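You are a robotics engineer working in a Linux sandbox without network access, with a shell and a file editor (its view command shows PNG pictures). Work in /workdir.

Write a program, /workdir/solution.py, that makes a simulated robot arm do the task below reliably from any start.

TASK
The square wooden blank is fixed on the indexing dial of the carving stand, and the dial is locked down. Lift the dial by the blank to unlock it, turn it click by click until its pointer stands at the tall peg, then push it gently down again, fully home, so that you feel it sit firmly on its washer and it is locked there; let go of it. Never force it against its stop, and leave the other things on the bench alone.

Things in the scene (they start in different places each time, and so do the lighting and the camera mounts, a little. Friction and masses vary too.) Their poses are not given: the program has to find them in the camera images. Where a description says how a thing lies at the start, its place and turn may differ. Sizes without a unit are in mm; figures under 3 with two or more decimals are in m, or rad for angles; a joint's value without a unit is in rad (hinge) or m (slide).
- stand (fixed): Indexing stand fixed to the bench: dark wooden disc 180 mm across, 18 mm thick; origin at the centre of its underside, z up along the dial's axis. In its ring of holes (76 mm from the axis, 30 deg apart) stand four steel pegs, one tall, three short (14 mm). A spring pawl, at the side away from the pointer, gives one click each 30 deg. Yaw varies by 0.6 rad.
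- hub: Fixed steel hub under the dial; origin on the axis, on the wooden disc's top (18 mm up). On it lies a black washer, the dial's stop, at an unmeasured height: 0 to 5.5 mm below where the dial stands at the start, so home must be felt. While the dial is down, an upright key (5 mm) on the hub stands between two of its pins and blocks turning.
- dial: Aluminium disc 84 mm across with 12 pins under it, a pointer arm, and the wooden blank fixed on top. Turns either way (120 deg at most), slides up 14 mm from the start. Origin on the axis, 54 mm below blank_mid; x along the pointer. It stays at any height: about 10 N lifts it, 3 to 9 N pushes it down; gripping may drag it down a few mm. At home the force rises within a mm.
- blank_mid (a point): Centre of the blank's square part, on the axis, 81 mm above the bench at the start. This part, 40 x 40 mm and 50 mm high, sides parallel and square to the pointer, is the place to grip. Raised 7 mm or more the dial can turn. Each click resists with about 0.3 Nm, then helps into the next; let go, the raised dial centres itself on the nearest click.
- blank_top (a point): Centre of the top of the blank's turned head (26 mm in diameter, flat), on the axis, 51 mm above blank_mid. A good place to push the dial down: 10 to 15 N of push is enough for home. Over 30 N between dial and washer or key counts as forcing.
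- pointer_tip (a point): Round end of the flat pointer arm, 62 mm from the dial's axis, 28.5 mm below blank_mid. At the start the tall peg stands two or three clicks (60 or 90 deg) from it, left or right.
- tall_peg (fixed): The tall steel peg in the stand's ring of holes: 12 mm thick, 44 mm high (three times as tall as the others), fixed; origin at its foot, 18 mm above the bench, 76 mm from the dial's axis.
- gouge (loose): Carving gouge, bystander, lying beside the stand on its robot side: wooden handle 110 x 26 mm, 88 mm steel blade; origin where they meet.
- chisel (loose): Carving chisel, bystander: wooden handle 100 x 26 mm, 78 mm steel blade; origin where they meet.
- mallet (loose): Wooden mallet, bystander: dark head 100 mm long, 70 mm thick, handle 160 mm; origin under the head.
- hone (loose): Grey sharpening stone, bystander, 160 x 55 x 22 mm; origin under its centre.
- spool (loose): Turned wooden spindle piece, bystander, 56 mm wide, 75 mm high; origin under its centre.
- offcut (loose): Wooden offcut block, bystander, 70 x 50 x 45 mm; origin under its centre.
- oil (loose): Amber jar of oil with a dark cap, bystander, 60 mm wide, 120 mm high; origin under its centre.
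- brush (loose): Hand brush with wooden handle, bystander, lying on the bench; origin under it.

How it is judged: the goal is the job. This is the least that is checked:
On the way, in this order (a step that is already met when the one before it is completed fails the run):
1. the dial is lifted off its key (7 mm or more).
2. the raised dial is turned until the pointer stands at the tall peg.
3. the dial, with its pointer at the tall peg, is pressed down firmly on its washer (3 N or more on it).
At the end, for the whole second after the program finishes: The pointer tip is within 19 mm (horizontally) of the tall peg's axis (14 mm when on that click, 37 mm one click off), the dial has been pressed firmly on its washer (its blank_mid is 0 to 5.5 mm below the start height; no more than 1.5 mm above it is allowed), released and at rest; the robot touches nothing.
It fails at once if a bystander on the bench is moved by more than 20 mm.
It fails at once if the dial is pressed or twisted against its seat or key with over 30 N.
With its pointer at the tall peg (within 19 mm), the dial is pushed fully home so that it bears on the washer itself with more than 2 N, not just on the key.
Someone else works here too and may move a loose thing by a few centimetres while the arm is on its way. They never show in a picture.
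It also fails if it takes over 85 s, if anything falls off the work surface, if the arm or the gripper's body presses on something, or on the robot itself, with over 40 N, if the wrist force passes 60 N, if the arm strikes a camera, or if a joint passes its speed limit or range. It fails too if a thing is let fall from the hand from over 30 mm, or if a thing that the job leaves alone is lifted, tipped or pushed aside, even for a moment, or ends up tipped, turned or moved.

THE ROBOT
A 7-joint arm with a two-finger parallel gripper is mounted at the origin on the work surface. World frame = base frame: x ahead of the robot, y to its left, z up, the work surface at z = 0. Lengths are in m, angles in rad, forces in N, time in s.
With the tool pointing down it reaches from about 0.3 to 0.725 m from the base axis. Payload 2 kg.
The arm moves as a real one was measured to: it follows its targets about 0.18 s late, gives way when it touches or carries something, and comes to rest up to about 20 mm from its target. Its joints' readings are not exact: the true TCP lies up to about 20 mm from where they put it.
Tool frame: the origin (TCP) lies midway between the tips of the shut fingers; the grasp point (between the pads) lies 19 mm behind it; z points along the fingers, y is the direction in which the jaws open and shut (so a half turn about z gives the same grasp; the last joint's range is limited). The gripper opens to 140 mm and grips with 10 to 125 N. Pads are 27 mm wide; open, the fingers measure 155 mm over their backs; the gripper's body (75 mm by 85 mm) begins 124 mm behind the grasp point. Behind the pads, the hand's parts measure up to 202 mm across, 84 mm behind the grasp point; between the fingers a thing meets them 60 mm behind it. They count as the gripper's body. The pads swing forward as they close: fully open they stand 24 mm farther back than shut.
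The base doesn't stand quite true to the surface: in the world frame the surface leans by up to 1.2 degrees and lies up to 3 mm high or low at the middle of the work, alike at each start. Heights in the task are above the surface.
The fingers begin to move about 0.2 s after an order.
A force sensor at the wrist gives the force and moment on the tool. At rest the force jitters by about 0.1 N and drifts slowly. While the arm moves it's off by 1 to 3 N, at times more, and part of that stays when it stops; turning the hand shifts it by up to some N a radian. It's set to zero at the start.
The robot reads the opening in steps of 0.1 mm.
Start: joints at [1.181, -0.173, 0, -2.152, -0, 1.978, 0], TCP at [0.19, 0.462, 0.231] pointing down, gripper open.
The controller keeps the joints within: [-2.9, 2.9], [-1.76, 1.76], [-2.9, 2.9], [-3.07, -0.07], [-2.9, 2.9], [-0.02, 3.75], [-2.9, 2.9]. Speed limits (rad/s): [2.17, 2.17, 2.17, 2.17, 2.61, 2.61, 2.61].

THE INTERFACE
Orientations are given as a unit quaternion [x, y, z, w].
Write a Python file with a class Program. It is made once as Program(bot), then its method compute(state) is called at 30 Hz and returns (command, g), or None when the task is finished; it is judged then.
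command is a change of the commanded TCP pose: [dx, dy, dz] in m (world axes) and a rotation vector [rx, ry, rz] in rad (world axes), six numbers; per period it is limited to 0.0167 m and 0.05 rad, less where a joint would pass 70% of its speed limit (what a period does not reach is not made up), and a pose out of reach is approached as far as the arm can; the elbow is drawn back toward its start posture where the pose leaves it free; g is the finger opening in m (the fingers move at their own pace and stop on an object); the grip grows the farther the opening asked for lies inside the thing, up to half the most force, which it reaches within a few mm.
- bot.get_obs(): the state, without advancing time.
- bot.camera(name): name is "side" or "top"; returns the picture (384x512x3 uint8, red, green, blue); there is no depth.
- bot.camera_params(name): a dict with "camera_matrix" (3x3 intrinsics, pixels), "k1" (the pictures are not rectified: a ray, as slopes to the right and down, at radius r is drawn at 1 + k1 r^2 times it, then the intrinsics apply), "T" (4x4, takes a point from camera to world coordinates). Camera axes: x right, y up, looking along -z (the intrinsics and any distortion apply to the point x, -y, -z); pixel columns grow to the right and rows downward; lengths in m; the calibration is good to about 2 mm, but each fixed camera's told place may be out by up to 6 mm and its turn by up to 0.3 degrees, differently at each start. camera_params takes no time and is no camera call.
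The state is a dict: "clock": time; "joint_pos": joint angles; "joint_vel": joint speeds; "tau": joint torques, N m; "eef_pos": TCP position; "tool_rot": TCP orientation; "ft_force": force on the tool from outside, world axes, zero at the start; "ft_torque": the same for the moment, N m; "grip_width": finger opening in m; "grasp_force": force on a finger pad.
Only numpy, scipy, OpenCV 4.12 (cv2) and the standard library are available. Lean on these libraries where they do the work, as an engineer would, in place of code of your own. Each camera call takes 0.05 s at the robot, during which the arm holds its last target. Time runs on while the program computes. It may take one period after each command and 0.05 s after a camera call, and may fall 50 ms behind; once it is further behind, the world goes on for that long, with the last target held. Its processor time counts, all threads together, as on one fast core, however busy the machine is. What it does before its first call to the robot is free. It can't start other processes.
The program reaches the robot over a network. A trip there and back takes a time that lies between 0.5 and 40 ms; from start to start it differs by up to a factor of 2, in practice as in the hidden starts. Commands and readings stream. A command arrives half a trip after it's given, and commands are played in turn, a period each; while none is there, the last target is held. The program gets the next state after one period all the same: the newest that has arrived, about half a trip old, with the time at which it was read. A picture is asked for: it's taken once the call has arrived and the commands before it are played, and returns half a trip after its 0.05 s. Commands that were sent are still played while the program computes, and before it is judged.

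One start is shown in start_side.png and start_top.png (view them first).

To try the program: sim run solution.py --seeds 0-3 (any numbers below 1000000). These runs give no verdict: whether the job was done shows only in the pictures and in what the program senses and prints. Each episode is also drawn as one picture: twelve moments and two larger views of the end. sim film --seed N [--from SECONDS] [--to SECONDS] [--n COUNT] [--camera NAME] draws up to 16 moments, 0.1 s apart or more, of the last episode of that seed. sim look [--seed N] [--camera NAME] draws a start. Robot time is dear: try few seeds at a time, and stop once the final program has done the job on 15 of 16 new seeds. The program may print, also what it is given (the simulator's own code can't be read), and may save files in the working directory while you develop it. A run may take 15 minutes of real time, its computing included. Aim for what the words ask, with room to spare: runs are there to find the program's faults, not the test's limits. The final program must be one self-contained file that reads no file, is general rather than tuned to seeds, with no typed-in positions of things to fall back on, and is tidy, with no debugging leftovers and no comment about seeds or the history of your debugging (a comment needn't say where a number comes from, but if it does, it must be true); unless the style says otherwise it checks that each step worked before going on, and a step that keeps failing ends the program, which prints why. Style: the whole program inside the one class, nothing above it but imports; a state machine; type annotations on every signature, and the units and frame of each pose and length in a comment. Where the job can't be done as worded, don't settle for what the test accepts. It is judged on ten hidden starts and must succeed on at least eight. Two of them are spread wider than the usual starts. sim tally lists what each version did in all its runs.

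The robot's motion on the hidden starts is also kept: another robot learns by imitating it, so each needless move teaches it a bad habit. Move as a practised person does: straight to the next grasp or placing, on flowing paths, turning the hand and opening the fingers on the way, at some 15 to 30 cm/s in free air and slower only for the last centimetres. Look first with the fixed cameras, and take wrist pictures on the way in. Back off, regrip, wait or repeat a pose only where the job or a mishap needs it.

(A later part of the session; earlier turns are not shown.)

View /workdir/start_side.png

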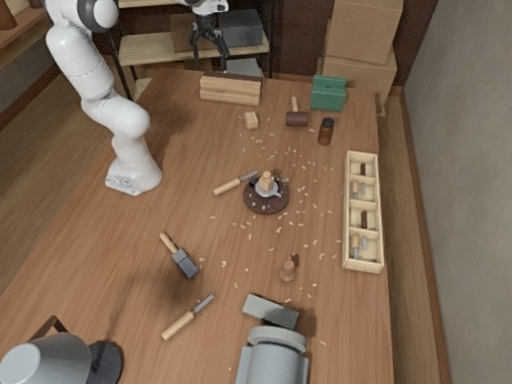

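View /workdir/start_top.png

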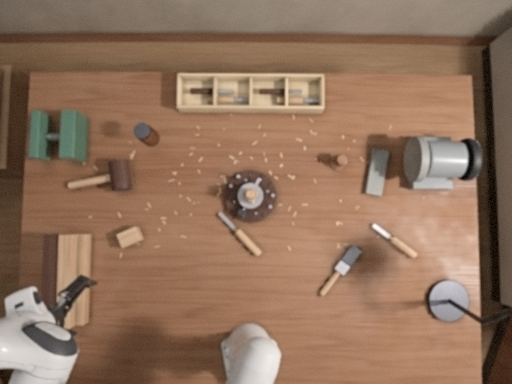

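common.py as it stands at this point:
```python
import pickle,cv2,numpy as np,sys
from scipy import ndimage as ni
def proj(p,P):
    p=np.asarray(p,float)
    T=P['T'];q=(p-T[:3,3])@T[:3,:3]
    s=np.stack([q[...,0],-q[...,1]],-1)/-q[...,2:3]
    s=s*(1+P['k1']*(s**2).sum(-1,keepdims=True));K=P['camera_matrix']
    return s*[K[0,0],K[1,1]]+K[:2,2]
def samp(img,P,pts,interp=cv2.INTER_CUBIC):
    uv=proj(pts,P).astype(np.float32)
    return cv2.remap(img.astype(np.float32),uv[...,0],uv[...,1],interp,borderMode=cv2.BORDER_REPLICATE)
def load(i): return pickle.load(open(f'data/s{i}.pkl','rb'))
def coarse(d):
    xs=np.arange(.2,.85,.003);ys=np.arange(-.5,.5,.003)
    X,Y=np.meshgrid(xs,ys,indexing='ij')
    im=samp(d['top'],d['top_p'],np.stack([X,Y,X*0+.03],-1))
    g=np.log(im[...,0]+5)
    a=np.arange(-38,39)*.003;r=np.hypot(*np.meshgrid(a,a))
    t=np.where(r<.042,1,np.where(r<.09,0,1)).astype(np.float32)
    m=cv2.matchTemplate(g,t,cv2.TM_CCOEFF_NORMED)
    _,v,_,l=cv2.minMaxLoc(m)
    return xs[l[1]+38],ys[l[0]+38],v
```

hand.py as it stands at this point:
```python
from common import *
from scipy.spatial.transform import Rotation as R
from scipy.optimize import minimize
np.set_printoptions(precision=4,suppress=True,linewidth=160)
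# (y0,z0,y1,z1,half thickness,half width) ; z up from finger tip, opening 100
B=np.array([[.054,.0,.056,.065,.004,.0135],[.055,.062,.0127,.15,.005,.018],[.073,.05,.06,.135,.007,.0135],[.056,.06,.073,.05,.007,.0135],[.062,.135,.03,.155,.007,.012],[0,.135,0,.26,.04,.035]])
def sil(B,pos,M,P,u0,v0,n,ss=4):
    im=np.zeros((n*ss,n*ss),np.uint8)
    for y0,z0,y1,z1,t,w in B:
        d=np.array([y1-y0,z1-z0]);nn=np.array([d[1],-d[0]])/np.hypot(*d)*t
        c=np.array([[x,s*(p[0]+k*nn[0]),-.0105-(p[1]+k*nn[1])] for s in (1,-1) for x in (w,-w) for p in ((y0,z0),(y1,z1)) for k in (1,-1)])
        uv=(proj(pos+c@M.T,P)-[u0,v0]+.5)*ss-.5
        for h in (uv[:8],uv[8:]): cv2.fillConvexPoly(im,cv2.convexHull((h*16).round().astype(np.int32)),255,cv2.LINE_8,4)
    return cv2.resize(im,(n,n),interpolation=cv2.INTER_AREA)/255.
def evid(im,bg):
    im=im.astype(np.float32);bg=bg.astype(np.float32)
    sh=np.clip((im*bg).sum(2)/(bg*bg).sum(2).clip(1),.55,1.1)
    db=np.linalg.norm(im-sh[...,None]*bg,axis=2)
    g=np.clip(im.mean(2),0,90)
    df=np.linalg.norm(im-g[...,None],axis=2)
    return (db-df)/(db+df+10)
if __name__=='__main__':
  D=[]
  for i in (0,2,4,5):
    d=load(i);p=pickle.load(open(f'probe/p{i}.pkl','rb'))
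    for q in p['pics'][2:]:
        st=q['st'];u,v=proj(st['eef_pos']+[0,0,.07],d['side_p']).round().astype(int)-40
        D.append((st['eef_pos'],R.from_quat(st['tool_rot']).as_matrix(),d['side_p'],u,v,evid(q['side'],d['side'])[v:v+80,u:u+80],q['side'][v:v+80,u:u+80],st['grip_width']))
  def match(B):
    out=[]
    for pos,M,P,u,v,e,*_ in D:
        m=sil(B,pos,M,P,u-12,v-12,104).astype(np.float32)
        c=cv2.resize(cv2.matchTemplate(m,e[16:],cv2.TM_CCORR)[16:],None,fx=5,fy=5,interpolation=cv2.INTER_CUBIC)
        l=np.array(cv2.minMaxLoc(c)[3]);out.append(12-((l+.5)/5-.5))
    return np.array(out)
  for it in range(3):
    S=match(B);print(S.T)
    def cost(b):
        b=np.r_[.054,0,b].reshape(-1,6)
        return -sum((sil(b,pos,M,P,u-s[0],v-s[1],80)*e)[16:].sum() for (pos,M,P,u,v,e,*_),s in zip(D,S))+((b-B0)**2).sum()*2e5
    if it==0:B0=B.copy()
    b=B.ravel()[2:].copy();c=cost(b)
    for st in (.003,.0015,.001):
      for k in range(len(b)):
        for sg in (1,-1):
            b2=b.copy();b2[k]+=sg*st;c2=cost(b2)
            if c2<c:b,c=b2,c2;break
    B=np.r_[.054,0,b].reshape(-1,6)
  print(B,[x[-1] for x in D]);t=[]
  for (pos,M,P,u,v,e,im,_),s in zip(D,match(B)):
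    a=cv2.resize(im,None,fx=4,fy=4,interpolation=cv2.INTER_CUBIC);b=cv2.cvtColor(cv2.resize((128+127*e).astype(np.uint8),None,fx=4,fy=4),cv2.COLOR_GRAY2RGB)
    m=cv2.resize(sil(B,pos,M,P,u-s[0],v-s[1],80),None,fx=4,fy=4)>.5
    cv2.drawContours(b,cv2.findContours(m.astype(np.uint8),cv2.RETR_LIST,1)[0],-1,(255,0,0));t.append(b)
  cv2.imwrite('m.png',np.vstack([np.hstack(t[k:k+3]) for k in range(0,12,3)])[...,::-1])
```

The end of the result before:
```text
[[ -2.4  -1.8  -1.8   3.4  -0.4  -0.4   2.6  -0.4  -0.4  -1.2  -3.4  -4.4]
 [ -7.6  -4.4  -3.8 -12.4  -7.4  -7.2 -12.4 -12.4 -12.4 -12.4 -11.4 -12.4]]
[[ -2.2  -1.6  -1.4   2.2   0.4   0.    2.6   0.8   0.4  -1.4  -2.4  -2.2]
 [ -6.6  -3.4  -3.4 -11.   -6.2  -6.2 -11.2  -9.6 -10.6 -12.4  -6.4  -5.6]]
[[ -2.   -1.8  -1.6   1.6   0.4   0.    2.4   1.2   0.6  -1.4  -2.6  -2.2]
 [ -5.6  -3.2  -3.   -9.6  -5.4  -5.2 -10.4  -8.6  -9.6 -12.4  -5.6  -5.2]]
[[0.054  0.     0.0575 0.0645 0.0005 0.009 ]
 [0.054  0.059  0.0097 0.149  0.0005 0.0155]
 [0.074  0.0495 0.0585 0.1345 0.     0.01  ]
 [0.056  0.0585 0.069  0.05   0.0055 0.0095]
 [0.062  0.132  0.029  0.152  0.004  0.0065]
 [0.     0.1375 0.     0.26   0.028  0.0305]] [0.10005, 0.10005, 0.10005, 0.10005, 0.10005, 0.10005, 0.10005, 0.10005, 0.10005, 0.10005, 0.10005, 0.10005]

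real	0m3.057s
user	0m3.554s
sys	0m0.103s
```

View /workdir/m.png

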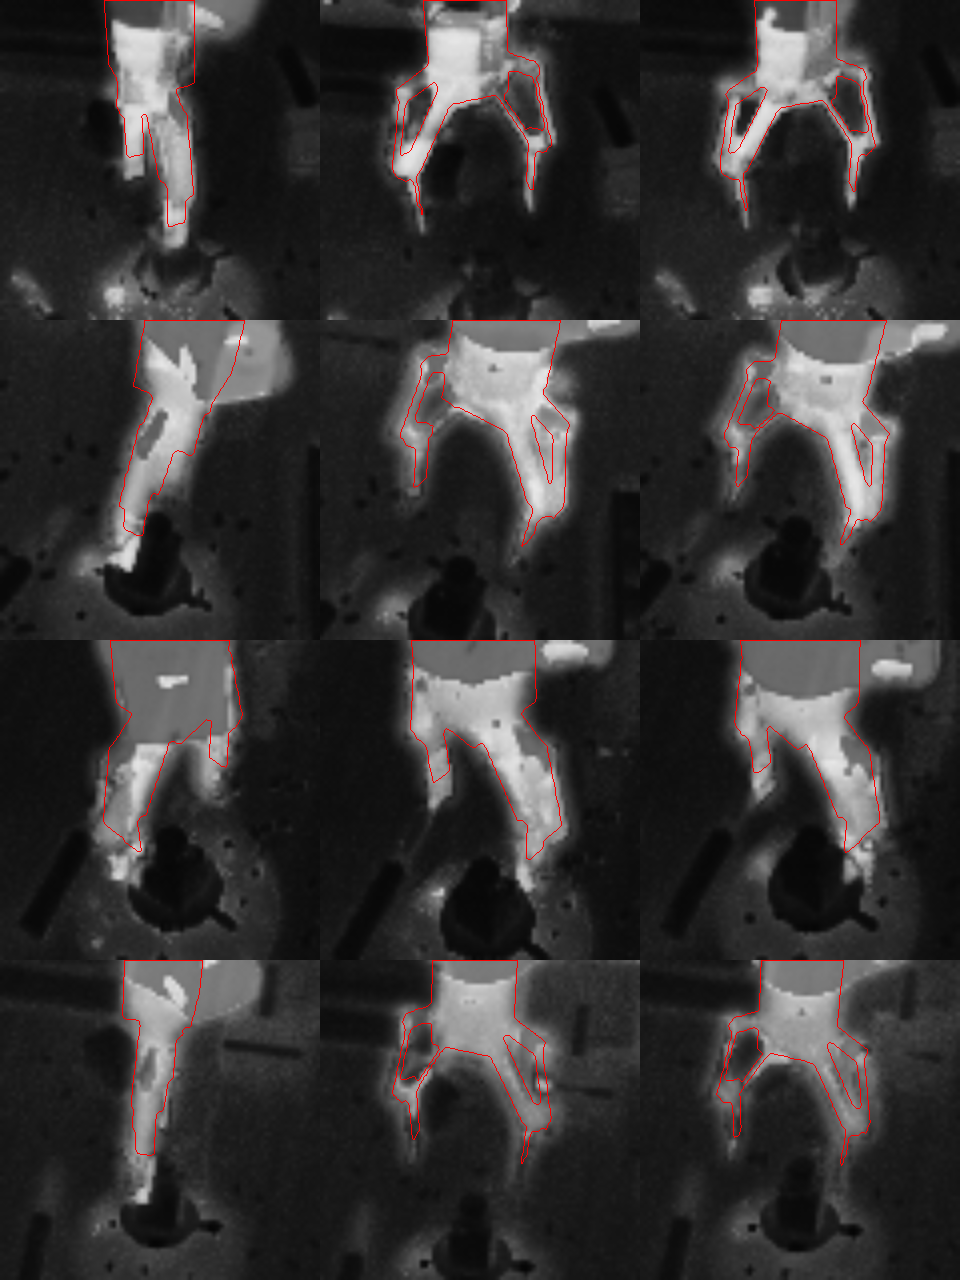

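```bash
cd /workdir; python - <<'E'
s=open('hand.py').read()
a=s.index('def evid');b=s.index("if __name__")
s=s[:a]+'''def evid(im,bg):
    im=im.astype(np.float32);bg=bg.astype(np.float32)
    span=(bg[...,0]-55).clip(1)
    al=((bg[...,0]-im[...,0])/span).clip(0,1)
    white=cv2.dilate(((im[...,2]>bg[...,2]+25)&(im[...,2]>.85*im[...,0])).astype(np.uint8),np.ones((3,3)))
    w=(span/80).clip(0,1)**2*(1-white)
    return np.dstack([al,w]).astype(np.float32)
'''+s[b:]
s=s.replace("c=cv2.resize(cv2.matchTemplate(m,e[16:],cv2.TM_CCORR)[16:],","c=cv2.resize((2*cv2.matchTemplate(m,e[16:,:,0]*e[16:,:,1],cv2.TM_CCORR)-cv2.matchTemplate(m*m,e[16:,:,1].copy(),cv2.TM_CCORR))[16:],")
s=s.replace("-sum((sil(b,pos,M,P,u-s[0],v-s[1],80)*e)[16:]","sum(((sil(b,pos,M,P,u-s[0],v-s[1],80)-e[...,0])**2*e[...,1])[16:]").replace("*2e5","*2e4")
s=s.replace("return cv2.resize(im,(n,n),interpolation=cv2.INTER_AREA)/255.","return cv2.GaussianBlur(cv2.resize(im,(n,n),interpolation=cv2.INTER_AREA)/255.,(0,0),.7)")
s=s.replace("(128+127*e)","(128+127*(2*e[...,0]-1)*e[...,1])").replace("range(3):\n    S=match(B);","range(6):\n    S=match(B);S[:,1]-=S[:,1].mean()*(it<3);")
open('hand.py','w').write(s)
E
time python hand.py
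```

View /workdir/m.png

```text
[[-1.8    -1.8    -1.6     2.4    -0.4    -0.4     2.2     1.2     1.4    -0.6    -2.6    -2.6   ]
 [ 2.8667  3.6667  3.6667 -4.3333  1.2667  1.6667 -2.1333 -2.1333 -1.9333 -6.1333  1.6667  1.8667]]
[[-1.8 -1.6 -1.6 -0.8 -1.2 -1.4  1.6  1.4  1.4 -1.8 -2.8 -2.6]
 [ 1.9  2.1  1.9  0.9 -0.1  0.5 -1.5 -3.3 -3.1 -0.1  0.3  0.5]]
[[-1.8    -1.6    -1.6    -0.8    -1.4    -1.4     1.6     1.4     1.4    -2.2    -3.     -2.8   ]
 [ 1.2333  2.2333  2.2333  0.2333  0.2333  0.2333 -1.7667 -2.7667 -2.7667  0.0333  0.4333  0.4333]]
[[-1.6 -1.6 -1.6 -1.2 -1.6 -1.6  1.6  1.4  1.4 -2.4 -3.  -3. ]
 [ 0.6  1.8  1.8 -0.2  0.4  0.4 -2.  -2.8 -2.6 -0.4  0.2  0.4]]
[[-1.6 -1.4 -1.6 -1.4 -1.4 -1.6  1.4  1.4  1.4 -2.6 -2.8 -2.8]
 [ 0.8  1.6  1.6  0.   0.   0.2 -1.8 -2.8 -2.6 -0.2 -0.2  0. ]]
[[-1.6 -1.6 -1.6 -1.4 -1.4 -1.4  1.4  1.4  1.4 -2.6 -2.8 -2.8]
 [ 0.8  1.4  1.4 -0.2 -0.2 -0.2 -1.8 -2.8 -2.6 -0.4 -0.4 -0.2]]
[[ 0.054   0.      0.0535  0.064  -0.0025  0.0115]
 [ 0.062   0.067   0.0147  0.148   0.0045  0.012 ]
 [ 0.0745  0.0705  0.061   0.143   0.004   0.011 ]
 [ 0.0535  0.057   0.065   0.0465  0.      0.004 ]
 [ 0.0685  0.1475  0.031   0.165   0.      0.01  ]
 [ 0.0035  0.137   0.0035  0.2605  0.027   0.014 ]] [0.10005, 0.10005, 0.10005, 0.10005, 0.10005, 0.10005, 0.10005, 0.10005, 0.10005, 0.10005, 0.10005, 0.10005]

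real	0m5.482s
user	0m5.970s
sys	0m0.100s
```

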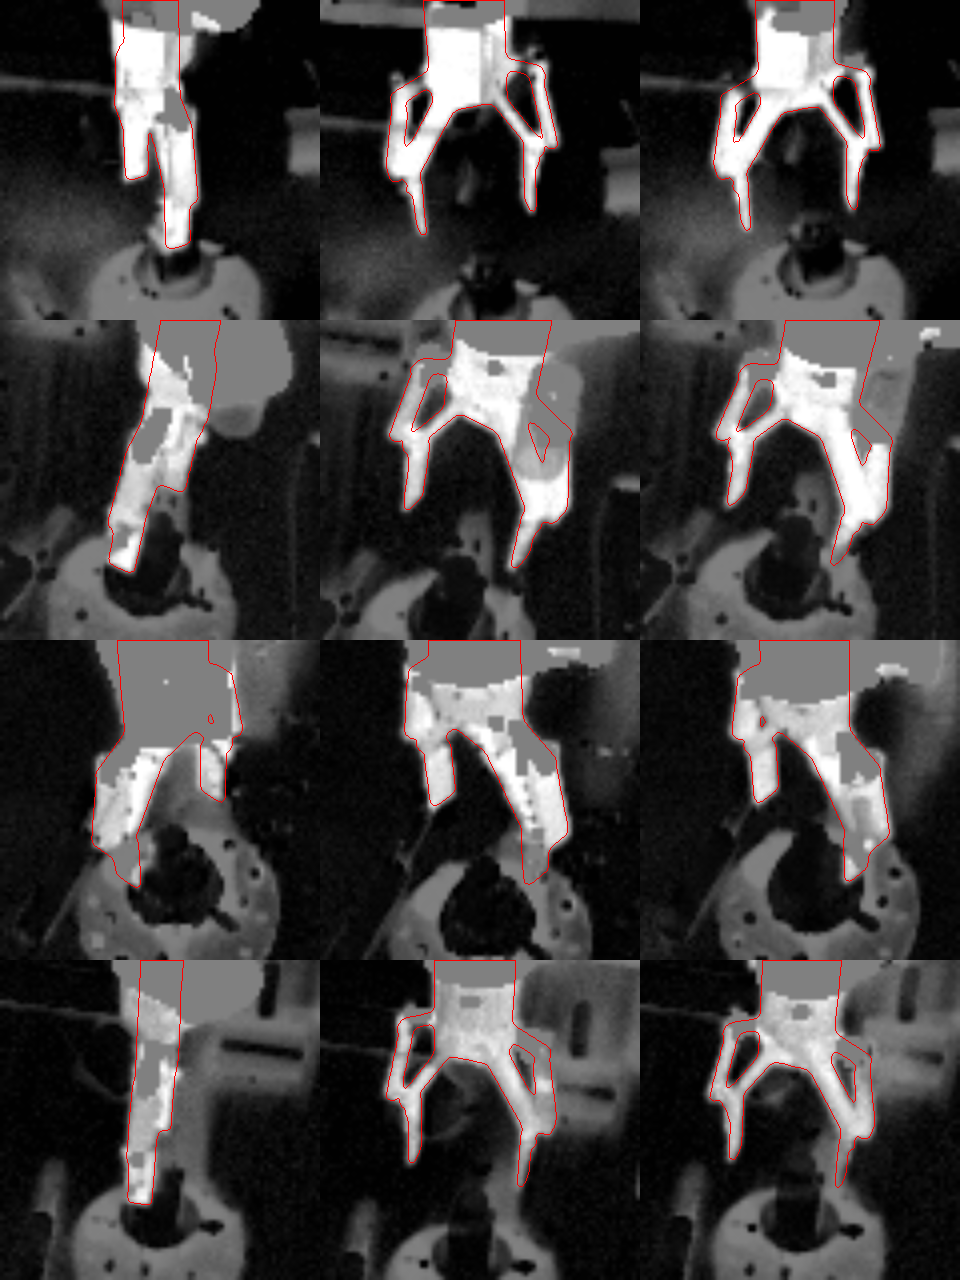

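```bash
cd /workdir; cat > solution.py <<'E'
from collections import deque
from typing import Any, Callable, Optional

import cv2
import numpy as np
from scipy.optimize import least_squares
from scipy.spatial.transform import Rotation
from scipy.special import expit


class Program:
    """Lifts the indexing dial, turns it to the tall peg and presses it home.

    States: look > reach > grip > lift > turn > press > ease > release > leave.

    Units are m, rad, s, N and N m; pictures are in pixels. Frames: world (the robot's base,
    z up), stand (origin under its centre, x along the pointer at the start, z up) and tool
    (origin at the TCP, z along the fingers, y along the jaws' travel).
    """

    DT = 1 / 30  # s, control period
    LAG = 0.2  # s, from a command to the reading that shows it

    # The stand (m and rad, stand frame).
    CLICK = np.pi / 6
    PEG_CLICKS = (-3, -2, 2, 3)  # the pegs, in clicks anticlockwise from the pointer
    BLANK_WIDTH = 0.040
    GRIP_HEIGHT = 0.076  # of the TCP: the pads on the square part, their tips clear of the dial
    PATCH = 69  # pixels, side of the picture patch that holds the stand

    # The hand, at the opening with which it comes in.
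    OPENING = 0.100  # m
    # One half of it as bars (m, tool frame): y, z of both ends, half thickness, half width in x.
    HAND_BARS = (
        (0.054, -0.0105, 0.054, -0.075, 0.003, 0.012),
        (0.062, -0.077, 0.015, -0.158, 0.0045, 0.013),
        (0.0745, -0.078, 0.061, -0.153, 0.004, 0.011),
        (0.054, -0.068, 0.068, -0.060, 0.002, 0.008),
        (0.0685, -0.158, 0.031, -0.175, 0.002, 0.010),
        (0.0, -0.148, 0.0, -0.270, 0.031, 0.025),
    )

    def __init__(self, bot: Any) -> None:
        self.bot = bot
        self.cameras = {name: bot.camera_params(name) for name in ("top", "side")}
        self.handlers: dict[str, Callable[[], None]] = {
            "look": self.look, "reach": self.reach, "grip": self.grip, "lift": self.lift,
            "turn": self.turn, "press": self.press, "ease": self.ease,
            "release": self.release, "leave": self.leave,
        }
        self.state = "look"
        self.elapsed = 0.0  # s of commands given in this state
        self.obs: dict[str, Any] = {}
        self.sent: Optional[np.ndarray] = None
        self.opening = 0.14
        self.wrenches = deque(maxlen=3)
        self.tare = np.zeros(6)
        self.trail = deque(maxlen=round(self.LAG / self.DT))
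        self.trim = np.zeros(4)
        self.hand_error = None
        self.shift = np.zeros(3)

    # ------------------------------------------------------------------ state machine

    def compute(self, state: dict[str, Any]) -> Optional[tuple[np.ndarray, float]]:
        self.obs = state
        self.pose = self.read_pose(state)
        self.wrenches.append(np.r_[state["ft_force"], state["ft_torque"]])
        self.wrench = np.mean(self.wrenches, axis=0) - self.tare
        if self.sent is None:
            self.sent, self.command = self.pose.copy(), self.pose.copy()
        self.elapsed += self.DT
        self.handlers[self.state]()
        if self.state == "done":
            return None
        step = self.command - self.sent
        self.sent = self.command.copy()
        return np.r_[step[:3], 0.0, 0.0, step[3]], self.opening

    def enter(self, state: str) -> None:
        self.state, self.elapsed = state, 0.0
        self.entry_pose, self.entry_command = self.pose.copy(), self.command.copy()

    def look(self) -> None:
        pictures = {name: self.bot.camera(name) for name in self.cameras}
        self.background = pictures["side"]
        found = self.find_stand(pictures)
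        top, side, self.clicks = found
        self.seen_from_side = np.r_[side[:2], self.GRIP_HEIGHT]
        centre = (top + side) / 2
        self.goal = np.r_[centre[:2], self.GRIP_HEIGHT, self.choose_yaw(centre)]
        self.opening = self.OPENING
        self.enter("reach")

    def choose_yaw(self, stand: np.ndarray) -> float:
        yaws = stand[2] + np.pi / 2 * np.arange(-4, 5)
        wrist = np.arctan2(stand[1], stand[0]) - yaws
        view = stand[:2] - self.cameras["side"]["T"][:2, 3]
        cost = np.abs(np.cos(yaws - np.arctan2(view[1], view[0]))) + 0.15 * np.abs(wrist)
        cost[np.maximum(np.abs(wrist), np.abs(wrist - self.clicks * self.CLICK)) > 2.6] = np.inf
        return float(yaws[np.argmin(cost)])

    def reach(self) -> None:
        way = self.goal - self.entry_command
        across = max(np.hypot(*way[:2]) / 0.2, abs(way[3]) / 0.8, 1.6)
        share = np.full(4, self.ramp(self.elapsed / across))
        share[2] = self.ramp((self.elapsed - across + 0.8) / 1.8)
        if self.hand_error is None and self.elapsed >= across:
            self.hand_error = self.find_hand()
        if self.hand_error is not None:
            self.shift = -self.hand_error * self.ramp((self.elapsed - across) / 0.6)
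        wanted = self.entry_command + share * way + np.r_[self.shift, 0.0]
        if self.elapsed > across:
            error = self.trail[0] - self.pose
            error[2] = 0
            self.trim += 2.5 * self.DT * error
        self.trail.append(wanted)
        self.command = wanted + self.trim
        if self.elapsed >= across + 1.0:
            self.opening = self.BLANK_WIDTH - 0.006
            self.enter("grip")

    def comply(self, twist: bool) -> None:
        force = self.wrench[:2]
        size = np.linalg.norm(force)
        if size > 2:
            self.command[:2] += self.DT * 0.001 * force * (1 - 2 / size)
        if twist:
            self.command[3] += self.DT * 0.05 * self.wrench[5]

    def grip(self) -> None:
        if self.elapsed < 0.3:
            self.tare = np.mean(self.wrenches, axis=0)
        self.comply(True)
        if self.elapsed > 2.0:
            self.enter("lift")

    def lift(self) -> None:
        self.comply(True)
        self.command[2] += 0.012 * self.DT
        if self.wrench[2] < -20 or self.elapsed > 5:
            self.enter("turn")

    def turn(self) -> None:
        self.comply(False)
        angle = self.clicks * self.CLICK
        duration = abs(angle) / 0.5
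        if self.wrench[2] < -3:
            self.command[2] += 0.001 * self.DT * self.wrench[2]
        self.command[3] = self.entry_command[3] + angle * self.ramp(self.elapsed / duration)
        if self.elapsed > duration + 0.6:
            self.enter("press")

    def press(self) -> None:
        self.comply(True)
        self.command[2] -= 0.010 * self.DT
        if self.wrench[2] > 16 or self.elapsed > 6:
            self.enter("ease")

    def ease(self) -> None:
        if self.elapsed > 0.6:
            self.command[2] += 0.002 * self.DT * self.wrench[2]
        if self.elapsed > 1.4:
            self.opening = self.OPENING
            self.enter("release")

    def release(self) -> None:
        if self.obs["grip_width"] > 0.07:
            self.enter("leave")

    def leave(self) -> None:
        self.command[2] = self.entry_command[2] + 0.11 * self.ramp(self.elapsed / 0.9)
        if self.elapsed > 1.1:
            self.enter("done")

    # ------------------------------------------------------------------ helpers

    @staticmethod
    def ramp(share: float) -> float:
        """Smooth step from 0 to 1 as share goes from 0 to 1."""
        share = min(max(share, 0.0), 1.0)
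        return share * share * (3 - 2 * share)

    def read_pose(self, state: dict[str, Any]) -> np.ndarray:
        axis = Rotation.from_quat(state["tool_rot"]).apply([1.0, 0.0, 0.0])
        yaw = np.arctan2(axis[1], axis[0])
        if self.sent is not None:
            yaw = np.unwrap([self.sent[3], yaw])[1]
        return np.r_[state["eef_pos"], yaw]

    # ------------------------------------------------------------------ vision

    def project(self, name: str, points: np.ndarray) -> np.ndarray:
        """Pixels (column, row) at which a camera draws points (m, world)."""
        camera = self.cameras[name]
        local = (points - camera["T"][:3, 3]) @ camera["T"][:3, :3]
        slopes = local[..., :2] * [1, -1] / -local[..., 2:]
        slopes = slopes * (1 + camera["k1"] * np.sum(slopes**2, axis=-1, keepdims=True))
        matrix = camera["camera_matrix"]
        return slopes * np.diag(matrix)[:2] + matrix[:2, 2]

    def rays(self, name: str, pixels: np.ndarray) -> np.ndarray:
        """Directions (world, one unit of depth long) of the rays through pixels (column, row)."""
        camera = self.cameras[name]
        slopes = cv2.undistortPoints(pixels.reshape(-1, 1, 2).astype(float),
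                                     camera["camera_matrix"], np.array([camera["k1"], 0, 0, 0]))
        return np.c_[slopes[:, 0] * [1, -1], -np.ones(len(slopes))] @ camera["T"][:3, :3].T

    def sample(self, plane: np.ndarray, x: np.ndarray, y: np.ndarray, z: float) -> np.ndarray:
        """One colour plane of the top picture at a grid of points (m, world)."""
        pixels = self.project("top", np.dstack([x, y, np.full_like(x, z)])).astype(np.float32)
        return cv2.remap(plane.astype(np.float32), pixels, None, cv2.INTER_LINEAR,
                         borderMode=cv2.BORDER_REPLICATE)

    def spot_stand(self, picture: np.ndarray) -> np.ndarray:
        """Rough x, y (m) and pointer yaw (rad), world: a bright dial in a dark ring, from above."""
        cell = 0.003  # m
        x, y = np.mgrid[0.15:0.9:cell, -0.55:0.55:cell]  # m, world: the bench within reach
        bench = np.log(self.sample(picture[..., 0], x, y, 0.035) + 5)
        radius = cell * np.hypot(*np.mgrid[-38:39, -38:39])
        ring = ((radius < 0.042) | (radius > 0.09)).astype(np.float32)
        column, row = cv2.minMaxLoc(cv2.matchTemplate(bench, ring, cv2.TM_CCOEFF_NORMED))[3]
        centre = np.array([x[row + 38, 0], y[0, column + 38]])
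        yaw, radius = np.mgrid[-np.pi:np.pi:0.03, 0.048:0.063:0.003]
        pointer = self.sample(picture[..., 2], centre[0] + radius * np.cos(yaw),
                              centre[1] + radius * np.sin(yaw), 0.054)
        return np.r_[centre, yaw[np.argmax(pointer.mean(axis=1)), 0]]

    def detail(self, planes: np.ndarray) -> np.ndarray:
        """A patch (a row per pixel) less its blurred self, which takes out most of the shading."""
        planes = planes.reshape(self.PATCH, self.PATCH, -1).astype(np.float32)
        return (planes - cv2.GaussianBlur(planes, (17, 17), 3)).reshape(self.PATCH**2, -1)

    def draw_stand(self, name: str, slopes: np.ndarray, pose: np.ndarray,
                   tall: Optional[int]) -> np.ndarray:
        """The share of each pixel that each part of the stand covers, a column per part.

        slopes: the pixels' rays (dx/dz, dy/dz, world); pose: x, y (m) and yaw (rad), world;
        tall: the click of the tall peg, or None for four short ones.
        """
        eye = self.cameras[name]["T"][:3, 3]
        # Each ray is foot + z * run, with x + iy as one complex number (m, stand frame).
        spin = np.exp(-1j * pose[2])
        run = ((slopes[:, 0] + 1j * slopes[:, 1]) * spin).astype(np.complex64)
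        foot = np.complex64(complex(*(eye[:2] - pose[:2])) * spin) - float(eye[2]) * run
        nearest = -(foot * run.conj()).real / (np.abs(run) ** 2 + 1e-9)  # z nearest to the axis

        def cylinder(radius: float, low: float, high: float) -> np.ndarray:
            return np.abs(foot + np.clip(nearest, low, high) * run) - radius

        def block(x: float, half: float, low: float, high: float) -> np.ndarray:
            cuts = foot - x + np.linspace(low, high, 7, dtype=np.float32)[:, None] * run
            return np.maximum(np.abs(cuts.real), np.abs(cuts.imag)).min(axis=0) - half

        arm, base = foot + 0.0545 * run, foot + 0.019 * run
        pointer = np.abs(arm - np.clip(arm.real, 0, 0.0605)) - 0.007
        screws = np.hypot(np.abs(base.real) - 0.0425, np.abs(base.imag) - 0.0425) - 0.004
        pegs = np.min([np.abs(foot + (0.062 if click == tall else 0.032) * run
                              - complex(0.076 * np.exp(1j * click * self.CLICK)))
                       for click in self.PEG_CLICKS], axis=0) - 0.0055
        # Distances to the outlines (m), front to back: head, blank, dial, pawl, steel, disc, rim.
        distances = np.array([
            cylinder(0.013, 0.106, 0.132), block(0.0, 0.02, 0.056, 0.106),
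            np.minimum(cylinder(0.042, 0.052, 0.056), pointer), block(-0.062, 0.01, 0.018, 0.046),
            pegs, screws, cylinder(0.09, 0.018, 0.018), cylinder(0.09, 0.0, 0.018)])
        cover = expit(-distances / (0.0022 if name == "top" else 0.0016))
        cover[1:] *= np.cumprod(1 - cover[:-1], axis=0)
        return self.detail(cover.T)

    def fit_stand(self, name: str, picture: np.ndarray, pose: np.ndarray,
                  colours: Optional[np.ndarray]) -> tuple[np.ndarray, np.ndarray, np.ndarray, float]:
        """Fits the stand's drawing to a picture, starting from pose (x, y in m, yaw in rad, world).

        If the parts' colours are given, the drawing is first slid over the picture.
        Returns the pose, the misfit for each choice of the tall peg, the colours and the share
        of the patch's detail that the drawing explains.
        """
        half, slack = self.PATCH // 2, 8  # pixels
        middle = np.round(self.project(name, np.r_[pose[:2], 0.04])).astype(int)
        pixels = middle + np.dstack(np.meshgrid(*[np.arange(-half, half + 1)] * 2))
        rays = self.rays(name, pixels)
        slopes = rays[:, :2] / rays[:, 2:]
        seen = self.detail(np.sqrt(cv2.getRectSubPix(picture, (self.PATCH,) * 2, middle.tolist(),
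                                                     patchType=cv2.CV_32F)))
        if colours is not None:
            shape = (self.PATCH, self.PATCH, 3)
            drawn = (self.draw_stand(name, slopes, pose, None) @ colours).astype(np.float32)
            match = cv2.matchTemplate(seen.reshape(shape),
                                      drawn.reshape(shape)[slack:-slack, slack:-slack], cv2.TM_CCORR)
            ends = self.rays(name, np.array([middle, middle - slack + cv2.minMaxLoc(match)[3]]))
            spots = ends / ends[:, 2:] * (0.04 - self.cameras[name]["T"][2, 3])
            pose = pose + spots[1] - spots[0]

        def paint(trial: np.ndarray, tall: Optional[int]) -> tuple[np.ndarray, np.ndarray]:
            parts = self.draw_stand(name, slopes, trial, tall)
            tints = np.linalg.lstsq(parts.T @ parts, parts.T @ seen, rcond=None)[0]
            return tints, (parts @ tints - seen).ravel().astype(float)

        def refine(start: np.ndarray, tall: Optional[int], steps: int) -> np.ndarray:
            unit = np.array([0.003, 0.003, 0.04])  # m, m, rad: about a pixel each
            fit = least_squares(lambda v: paint(start + (v - 1) * unit, tall)[1], np.ones(3),
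                                diff_step=0.05, loss="soft_l1", f_scale=0.7, xtol=0.02,
                                max_nfev=steps)
            return start + (fit.x - 1) * unit

        pose = refine(pose, None, 5)
        misfits = np.array([np.sum(0.7 * np.hypot(0.7, paint(pose, click)[1]))
                            for click in self.PEG_CLICKS])
        tall = self.PEG_CLICKS[np.argmin(misfits)]
        pose = refine(pose, tall, 3)
        colours, rest = paint(pose, tall)
        return pose, misfits - misfits.min(), colours, 1 - np.sum(rest**2) / np.sum(seen**2)

    def find_stand(self, pictures: dict[str, np.ndarray]) -> tuple[np.ndarray, np.ndarray, int]:
        top, top_misfits, colours, q1 = self.fit_stand("top", pictures["top"], self.spot_stand(pictures["top"]), None)
        side, side_misfits, _, q2 = self.fit_stand("side", pictures["side"], top, colours)
        self.dbg = (top_misfits.round(), side_misfits.round(), q1, q2)
        return top, side, self.PEG_CLICKS[np.argmin(top_misfits + side_misfits)]

    def match_hand(self, picture: np.ndarray, tcp: np.ndarray, turn: Rotation) -> tuple[np.ndarray, float]:
        """How far (pixels) the hand is drawn from where a TCP pose (m, world) puts it, and how well it fits."""
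        size, slack, fine = 64, 11, 4  # pixels, pixels, subpixels per pixel
        corner = np.round(self.project("side", tcp + [0, 0, 0.05])).astype(int) - size // 2
        canvas = np.zeros((fine * (size + 2 * slack),) * 2, np.uint8)
        for y0, z0, y1, z1, thickness, width in self.HAND_BARS:
            normal = thickness * np.array([z1 - z0, y0 - y1]) / np.hypot(y1 - y0, z1 - z0)
            bar = np.array([[x, *(end + side * normal)] for x in (-width, width)
                            for end in ((y0, z0), (y1, z1)) for side in (-1, 1)])
            for mirror in (-1, 1):
                pixels = self.project("side", tcp + turn.apply(bar * [1, mirror, 1]))
                pixels = (pixels - corner + slack + 0.5) * fine - 0.5
                cv2.fillConvexPoly(canvas, cv2.convexHull(np.round(pixels).astype(np.int32)), 255)
        outline = cv2.resize(canvas, None, fx=1 / fine, fy=1 / fine, interpolation=cv2.INTER_AREA)
        outline = cv2.GaussianBlur(outline.astype(np.float32) / 255, (0, 0), 0.7)

        # The dark hand hides the red of the wood; dark ground and white parts tell nothing.
        now, before = (cv2.getRectSubPix(image, (size, size), (corner + (size - 1) / 2).tolist(),
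                                         patchType=cv2.CV_32F) for image in (picture, self.background))
        contrast = np.maximum(before[..., 0] - 55, 1)
        hidden = np.clip((before[..., 0] - now[..., 0]) / contrast, 0, 1)
        white = (now[..., 2] > before[..., 2] + 25) & (now[..., 2] > 0.85 * now[..., 0])
        weight = np.minimum(contrast / 80, 1) ** 2 * (1 - cv2.dilate(white.astype(np.uint8), None))
        gain = (2 * cv2.matchTemplate(outline, hidden * weight, cv2.TM_CCORR)
                - cv2.matchTemplate(outline**2, weight, cv2.TM_CCORR))
        _, best, _, place = cv2.minMaxLoc(cv2.resize(gain, None, fx=fine, fy=fine,
                                                     interpolation=cv2.INTER_CUBIC))
        return slack + 0.5 - (np.array(place) + 0.5) / fine, best / (np.sum(hidden**2 * weight) + 1)

    def find_hand(self) -> np.ndarray:
        picture = self.bot.camera("side")
        after = self.bot.get_obs()
        self.shot = (picture, self.obs, after)
        tcp = after["eef_pos"]
        offset, quality = self.match_hand(picture, tcp, Rotation.from_quat(after["tool_rot"]))
        eye = self.cameras["side"]["T"][:3, 3]
        ray = self.rays("side", self.project("side", tcp) + offset)[0]
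        ray /= np.linalg.norm(ray)
        error = eye + ray * np.linalg.norm(tcp - eye) - tcp + self.goal[:3] - self.seen_from_side
        self.dbg2 = (offset, quality)
        return error - ray * (error @ ray)
E
cat > offline.py <<'E'
from common import *
import time,glob
from solution import Program
np.set_printoptions(precision=4,suppress=True,linewidth=180)
class Bot:
    def __init__(s,d):s.d=d
    def camera_params(s,n):return s.d[n+'_p']
for i in range(16):
    d=load(i);p=Program(Bot(d));t=time.process_time()
    a,b,k=p.find_stand(d);print(i,k,a,b-a,p.dbg,round(time.process_time()-t,3))
E
export OMP_NUM_THREADS=1 OPENBLAS_NUM_THREADS=1; python offline.py
```

```text
0 2 [0.4382 0.1973 0.5383] [ 0.0064 -0.0154  0.0008] (array([49., 60.,  0., 73.]), array([28., 30.,  0.,  2.]), np.float64(0.6025039756356971), np.float64(0.34087575702333994)) 0.079
1 3 [ 0.5579 -0.1492 -0.5873] [-0.0066 -0.0009  0.0048] (array([59., 62., 79.,  0.]), array([166., 174., 148.,   0.]), np.float64(0.6083204712869319), np.float64(0.7045234748330779)) 0.089
2 2 [ 0.6501  0.0496 -0.383 ] [ 0.001  -0.0003  0.0028] (array([71., 83.,  0., 89.]), array([56., 55.,  0., 39.]), np.float64(0.5832045750215853), np.float64(0.46709893611121067)) 0.088
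3 -3 [ 0.5872  0.0385 -0.2605] [-0.0007  0.0008 -0.0026] (array([ 0., 87., 88., 83.]), array([ 0., 94., 84., 64.]), np.float64(0.6062149498749148), np.float64(0.4291311885588712)) 0.091
4 -2 [ 0.4594 -0.1443 -0.5001] [-0.0002  0.0033  0.0156] (array([42.,  0., 43., 38.]), array([110.,   0., 102., 103.]), np.float64(0.46874938422105417), np.float64(0.5920851457795436)) 0.085
5 -3 [ 0.4868  0.1604 -0.0013] [ 0.     -0.0025 -0.0078] (array([ 0., 56., 86., 73.]), array([ 0., 31., 30., 23.]), np.float64(0.6944416035758092), np.float64(0.4590675885938126)) 0.096
6 -2 [ 0.6517 -0.024  -0.1483] [ 0.0051  0.0058 -0.0048] (array([84.,  0., 93., 81.]), array([104.,   0.,  95.,  74.]), np.float64(0.5714536185822456), np.float64(0.5025949372005571)) 0.085
7 2 [ 0.6061  0.1756 -0.3261] [-0.0018  0.0026 -0.0116] (array([111., 122.,   0., 156.]), array([31., 31.,  0., 19.]), np.float64(0.665491494270227), np.float64(0.468751013340479)) 0.085
8 3 [0.436  0.1327 0.3446] [-0.0016 -0.0075 -0.0056] (array([25., 50., 89.,  0.]), array([39., 29., 13.,  0.]), np.float64(0.6263398441986077), np.float64(0.47694609256065)) 0.089
9 -3 [ 0.6389 -0.0481  0.3299] [-0.0115  0.0007  0.012 ] (array([  0., 118.,  95.,  87.]), array([  0., 100.,  78.,  87.]), np.float64(0.5232216129050759), np.float64(0.5412650551119302)) 0.088
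10 3 [ 0.5898 -0.0087 -0.5634] [ 0.0081  0.0025 -0.0025] (array([ 64.,  84., 114.,   0.]), array([85., 87., 79.,  0.]), np.float64(0.5765957061264491), np.float64(0.5354921039800828)) 0.078
11 -2 [ 0.5981 -0.0279  0.2323] [-0.0066  0.0001  0.006 ] (array([112.,   0., 100.,  91.]), array([113.,   0.,  94.,  80.]), np.float64(0.6614919688824987), np.float64(0.627399562829491)) 0.079
12 3 [ 0.5597 -0.0114 -0.4274] [-0.002   0.0085  0.0007] (array([30., 33., 58.,  0.]), array([43., 42., 30.,  0.]), np.float64(0.6622408118594536), np.float64(0.6271093321242011)) 0.076
13 -2 [ 0.5891  0.1001 -0.2849] [-0.0099 -0.0014 -0.0058] (array([37.,  0., 67., 61.]), array([111.,   0., 110.,  80.]), np.float64(0.5923528898455293), np.float64(0.48441866379154375)) 0.083
14 -3 [ 0.4906 -0.258   0.5412] [ 0.0011 -0.0065  0.001 ] (array([  0., 159., 128., 129.]), array([  0., 140., 129., 118.]), np.float64(0.4854080767470069), np.float64(0.49287951600084046)) 0.074
15 3 [ 0.5561 -0.0453  0.1472] [-0.0013 -0.0022 -0.0048] (array([76., 90., 80.,  0.]), array([116.,  80.,  80.,   0.]), np.float64(0.7104178876997396), np.float64(0.5912855468004621)) 0.083
```

```bash
cd /workdir; mkdir -p logs; cat > mkdev.sh <<'E'
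#!/bin/bash
# solution + logging wrapper -> dev.py
sed 's/^class Program:/class Base:/' solution.py > dev.py
cat >> dev.py <<'F'

import pickle, time
class Spy:
    def __init__(s,b): s.b=b; s.pics=[]
    def camera(s,n):
        a=s.b.get_obs(); im=s.b.camera(n); s.pics.append((n,im,a,s.b.get_obs())); return im
    def get_obs(s): return s.b.get_obs()
    def camera_params(s,n): return s.b.camera_params(n)
class Program(Base):
    def __init__(s,bot):
        super().__init__(Spy(bot)); s.log=[]
    def compute(s,st):
        was=s.state
        r=super().compute(st)
        s.log.append((was,st,s.command.copy(),s.pose.copy(),s.wrench.copy()))
        if r is None:
            tag='%04d'%(int(abs(s.cameras['top']['T'][0,3])*1e7)%10000)
            keep={k:v for k,v in vars(s).items() if k not in('bot','handlers')}
            s.bot.camera('side'); s.bot.camera('top')
            pickle.dump(dict(keep,pics=s.bot.pics),open(f'logs/{time.time():.1f}_{tag}.pkl','wb'))
            print('tag',tag,'clicks',getattr(s,'clicks',None),'goal',np.round(getattr(s,'goal',0),3),'hand',s.hand_error if s.hand_error is None else s.hand_error.round(4))
        return r
F
E
chmod +x mkdev.sh; ./mkdev.sh; sim run dev.py --seeds 1-2
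python -c "import matplotlib; print(matplotlib.__version__)"
```

```text
seed 1: ran (21.77 s, 0.08 s of it while the program computed)
  peaks (forces smoothed over 0.04 s; joint_speed as a share of its limit): {'wrist_N': 22.56, 'joint_speed': 0.3}
  printed:
    tag 5385 clicks 2 goal [0.441 0.19  0.076 0.539] hand [-0.0126  0.0072  0.0111]
seed 2: ran (23.27 s, 0.09 s of it while the program computed)
  peaks (forces smoothed over 0.04 s; joint_speed as a share of its limit): {'wrist_N': 22.51, 'joint_speed': 0.29}
  printed:
    tag 9531 clicks -2 goal [ 0.459 -0.143  0.076 -0.492] hand [0.0021 0.0133 0.0091]
seed 1 drawn, picture: /workdir/pics/film_22_1.png
seed 2 drawn, picture: /workdir/pics/film_22_2.png
2 run
Traceback (most recent call last):
  File "<string>", line 1, in <module>
    import matplotlib; print(matplotlib.__version__)
    ^^^^^^^^^^^^^^^^^
ModuleNotFoundError: No module named 'matplotlib'
```

```bash
cd /workdir; cat > plot.py <<'E'
import pickle,sys,glob,cv2,numpy as np
from scipy.spatial.transform import Rotation as R
def panel(t,Y,title,marks,W=760,H=170):
    im=np.full((H,W,3),255,np.uint8);Y=np.array(Y).reshape(len(t),-1);lo,hi=Y.min(),Y.max()+1e-9
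    X=lambda a:45+(a-t[0])/(t[-1]-t[0])*(W-50);V=lambda y:H-8-(y-lo)/(hi-lo)*(H-22)
    st=10**np.floor(np.log10((hi-lo)/2));st*= 5 if (hi-lo)/st>15 else 2 if (hi-lo)/st>7 else 1
    for y in np.arange(np.ceil(lo/st)*st,hi,st):
        cv2.line(im,(45,int(V(y))),(W,int(V(y))),(225,)*3);cv2.putText(im,'%g'%round(y,3),(0,int(V(y))+4),0,.38,(0,0,0))
    for a,n in marks: cv2.line(im,(int(X(a)),0),(int(X(a)),H),(170,)*3);cv2.putText(im,n[:3]+'%.1f'%a,(int(X(a)),H-2),0,.3,(90,)*3)
    for y,c in zip(Y.T,[(0,0,255),(0,160,0),(255,0,0),(0,160,255),(200,200,0),(200,0,200)]):
        cv2.polylines(im,[np.c_[X(t),V(y)].astype(np.int32)],False,c,1,cv2.LINE_AA)
    cv2.putText(im,title,(50,11),0,.42,(0,0,0));return im
n=int(sys.argv[1]) if sys.argv[1].isdigit() and len(sys.argv[1])<3 else 0
fs=sorted(glob.glob('logs/*'))[-n:] if n else [sorted(glob.glob(f'logs/*_{a}.pkl'))[-1] for a in sys.argv[1:]]
cols=[]
for f in fs:
    d=pickle.load(open(f,'rb'));L=d['log'];k=[l[0] for l in L].index('grip');L=L[k-20:];k=20
    t=np.array([l[1]['clock'] for l in L]);m=[(t[i],L[i][0]) for i in range(1,len(L)) if L[i][0]!=L[i-1][0]]
    C=np.array([l[2] for l in L]);P=np.array([l[3] for l in L]);W=np.array([l[4] for l in L]);p0=P[k+6]
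    tilt=np.degrees([R.from_quat(l[1]['tool_rot']).apply([0,0,1])[:2] for l in L])
    cols.append(np.vstack([panel(t,W[:,:3],f+' force xyz',m,H=220),panel(t,W[:,5],'Mz',m),panel(t,np.c_[P[:,2]-p0[2],C[:,2]-p0[2]].clip(-.025,.025)*1e3,'z read, cmd',m,H=240),
      panel(t,np.c_[P[:,:2]-p0[:2],C[:,:2]-p0[:2]]*1e3,'xy read, cmd',m),panel(t,np.c_[np.degrees(C[:,3]-P[:,3]).clip(-5,5),tilt],'yaw cmd-read, tilt',m),panel(t,np.degrees(P[:,3]-p0[3]),'yaw',m,H=110),
      panel(t,[[l[1]['grip_width']*1e3,l[1]['grasp_force']] for l in L],'width, grasp',m,H=130),panel(t,W[:,3:5],'Mxy',m,H=120)]))
cv2.imwrite('m.png',np.hstack(cols))
E
python plot.py 2
```

View /workdir/m.png

View /workdir/pics/film_22_2.png

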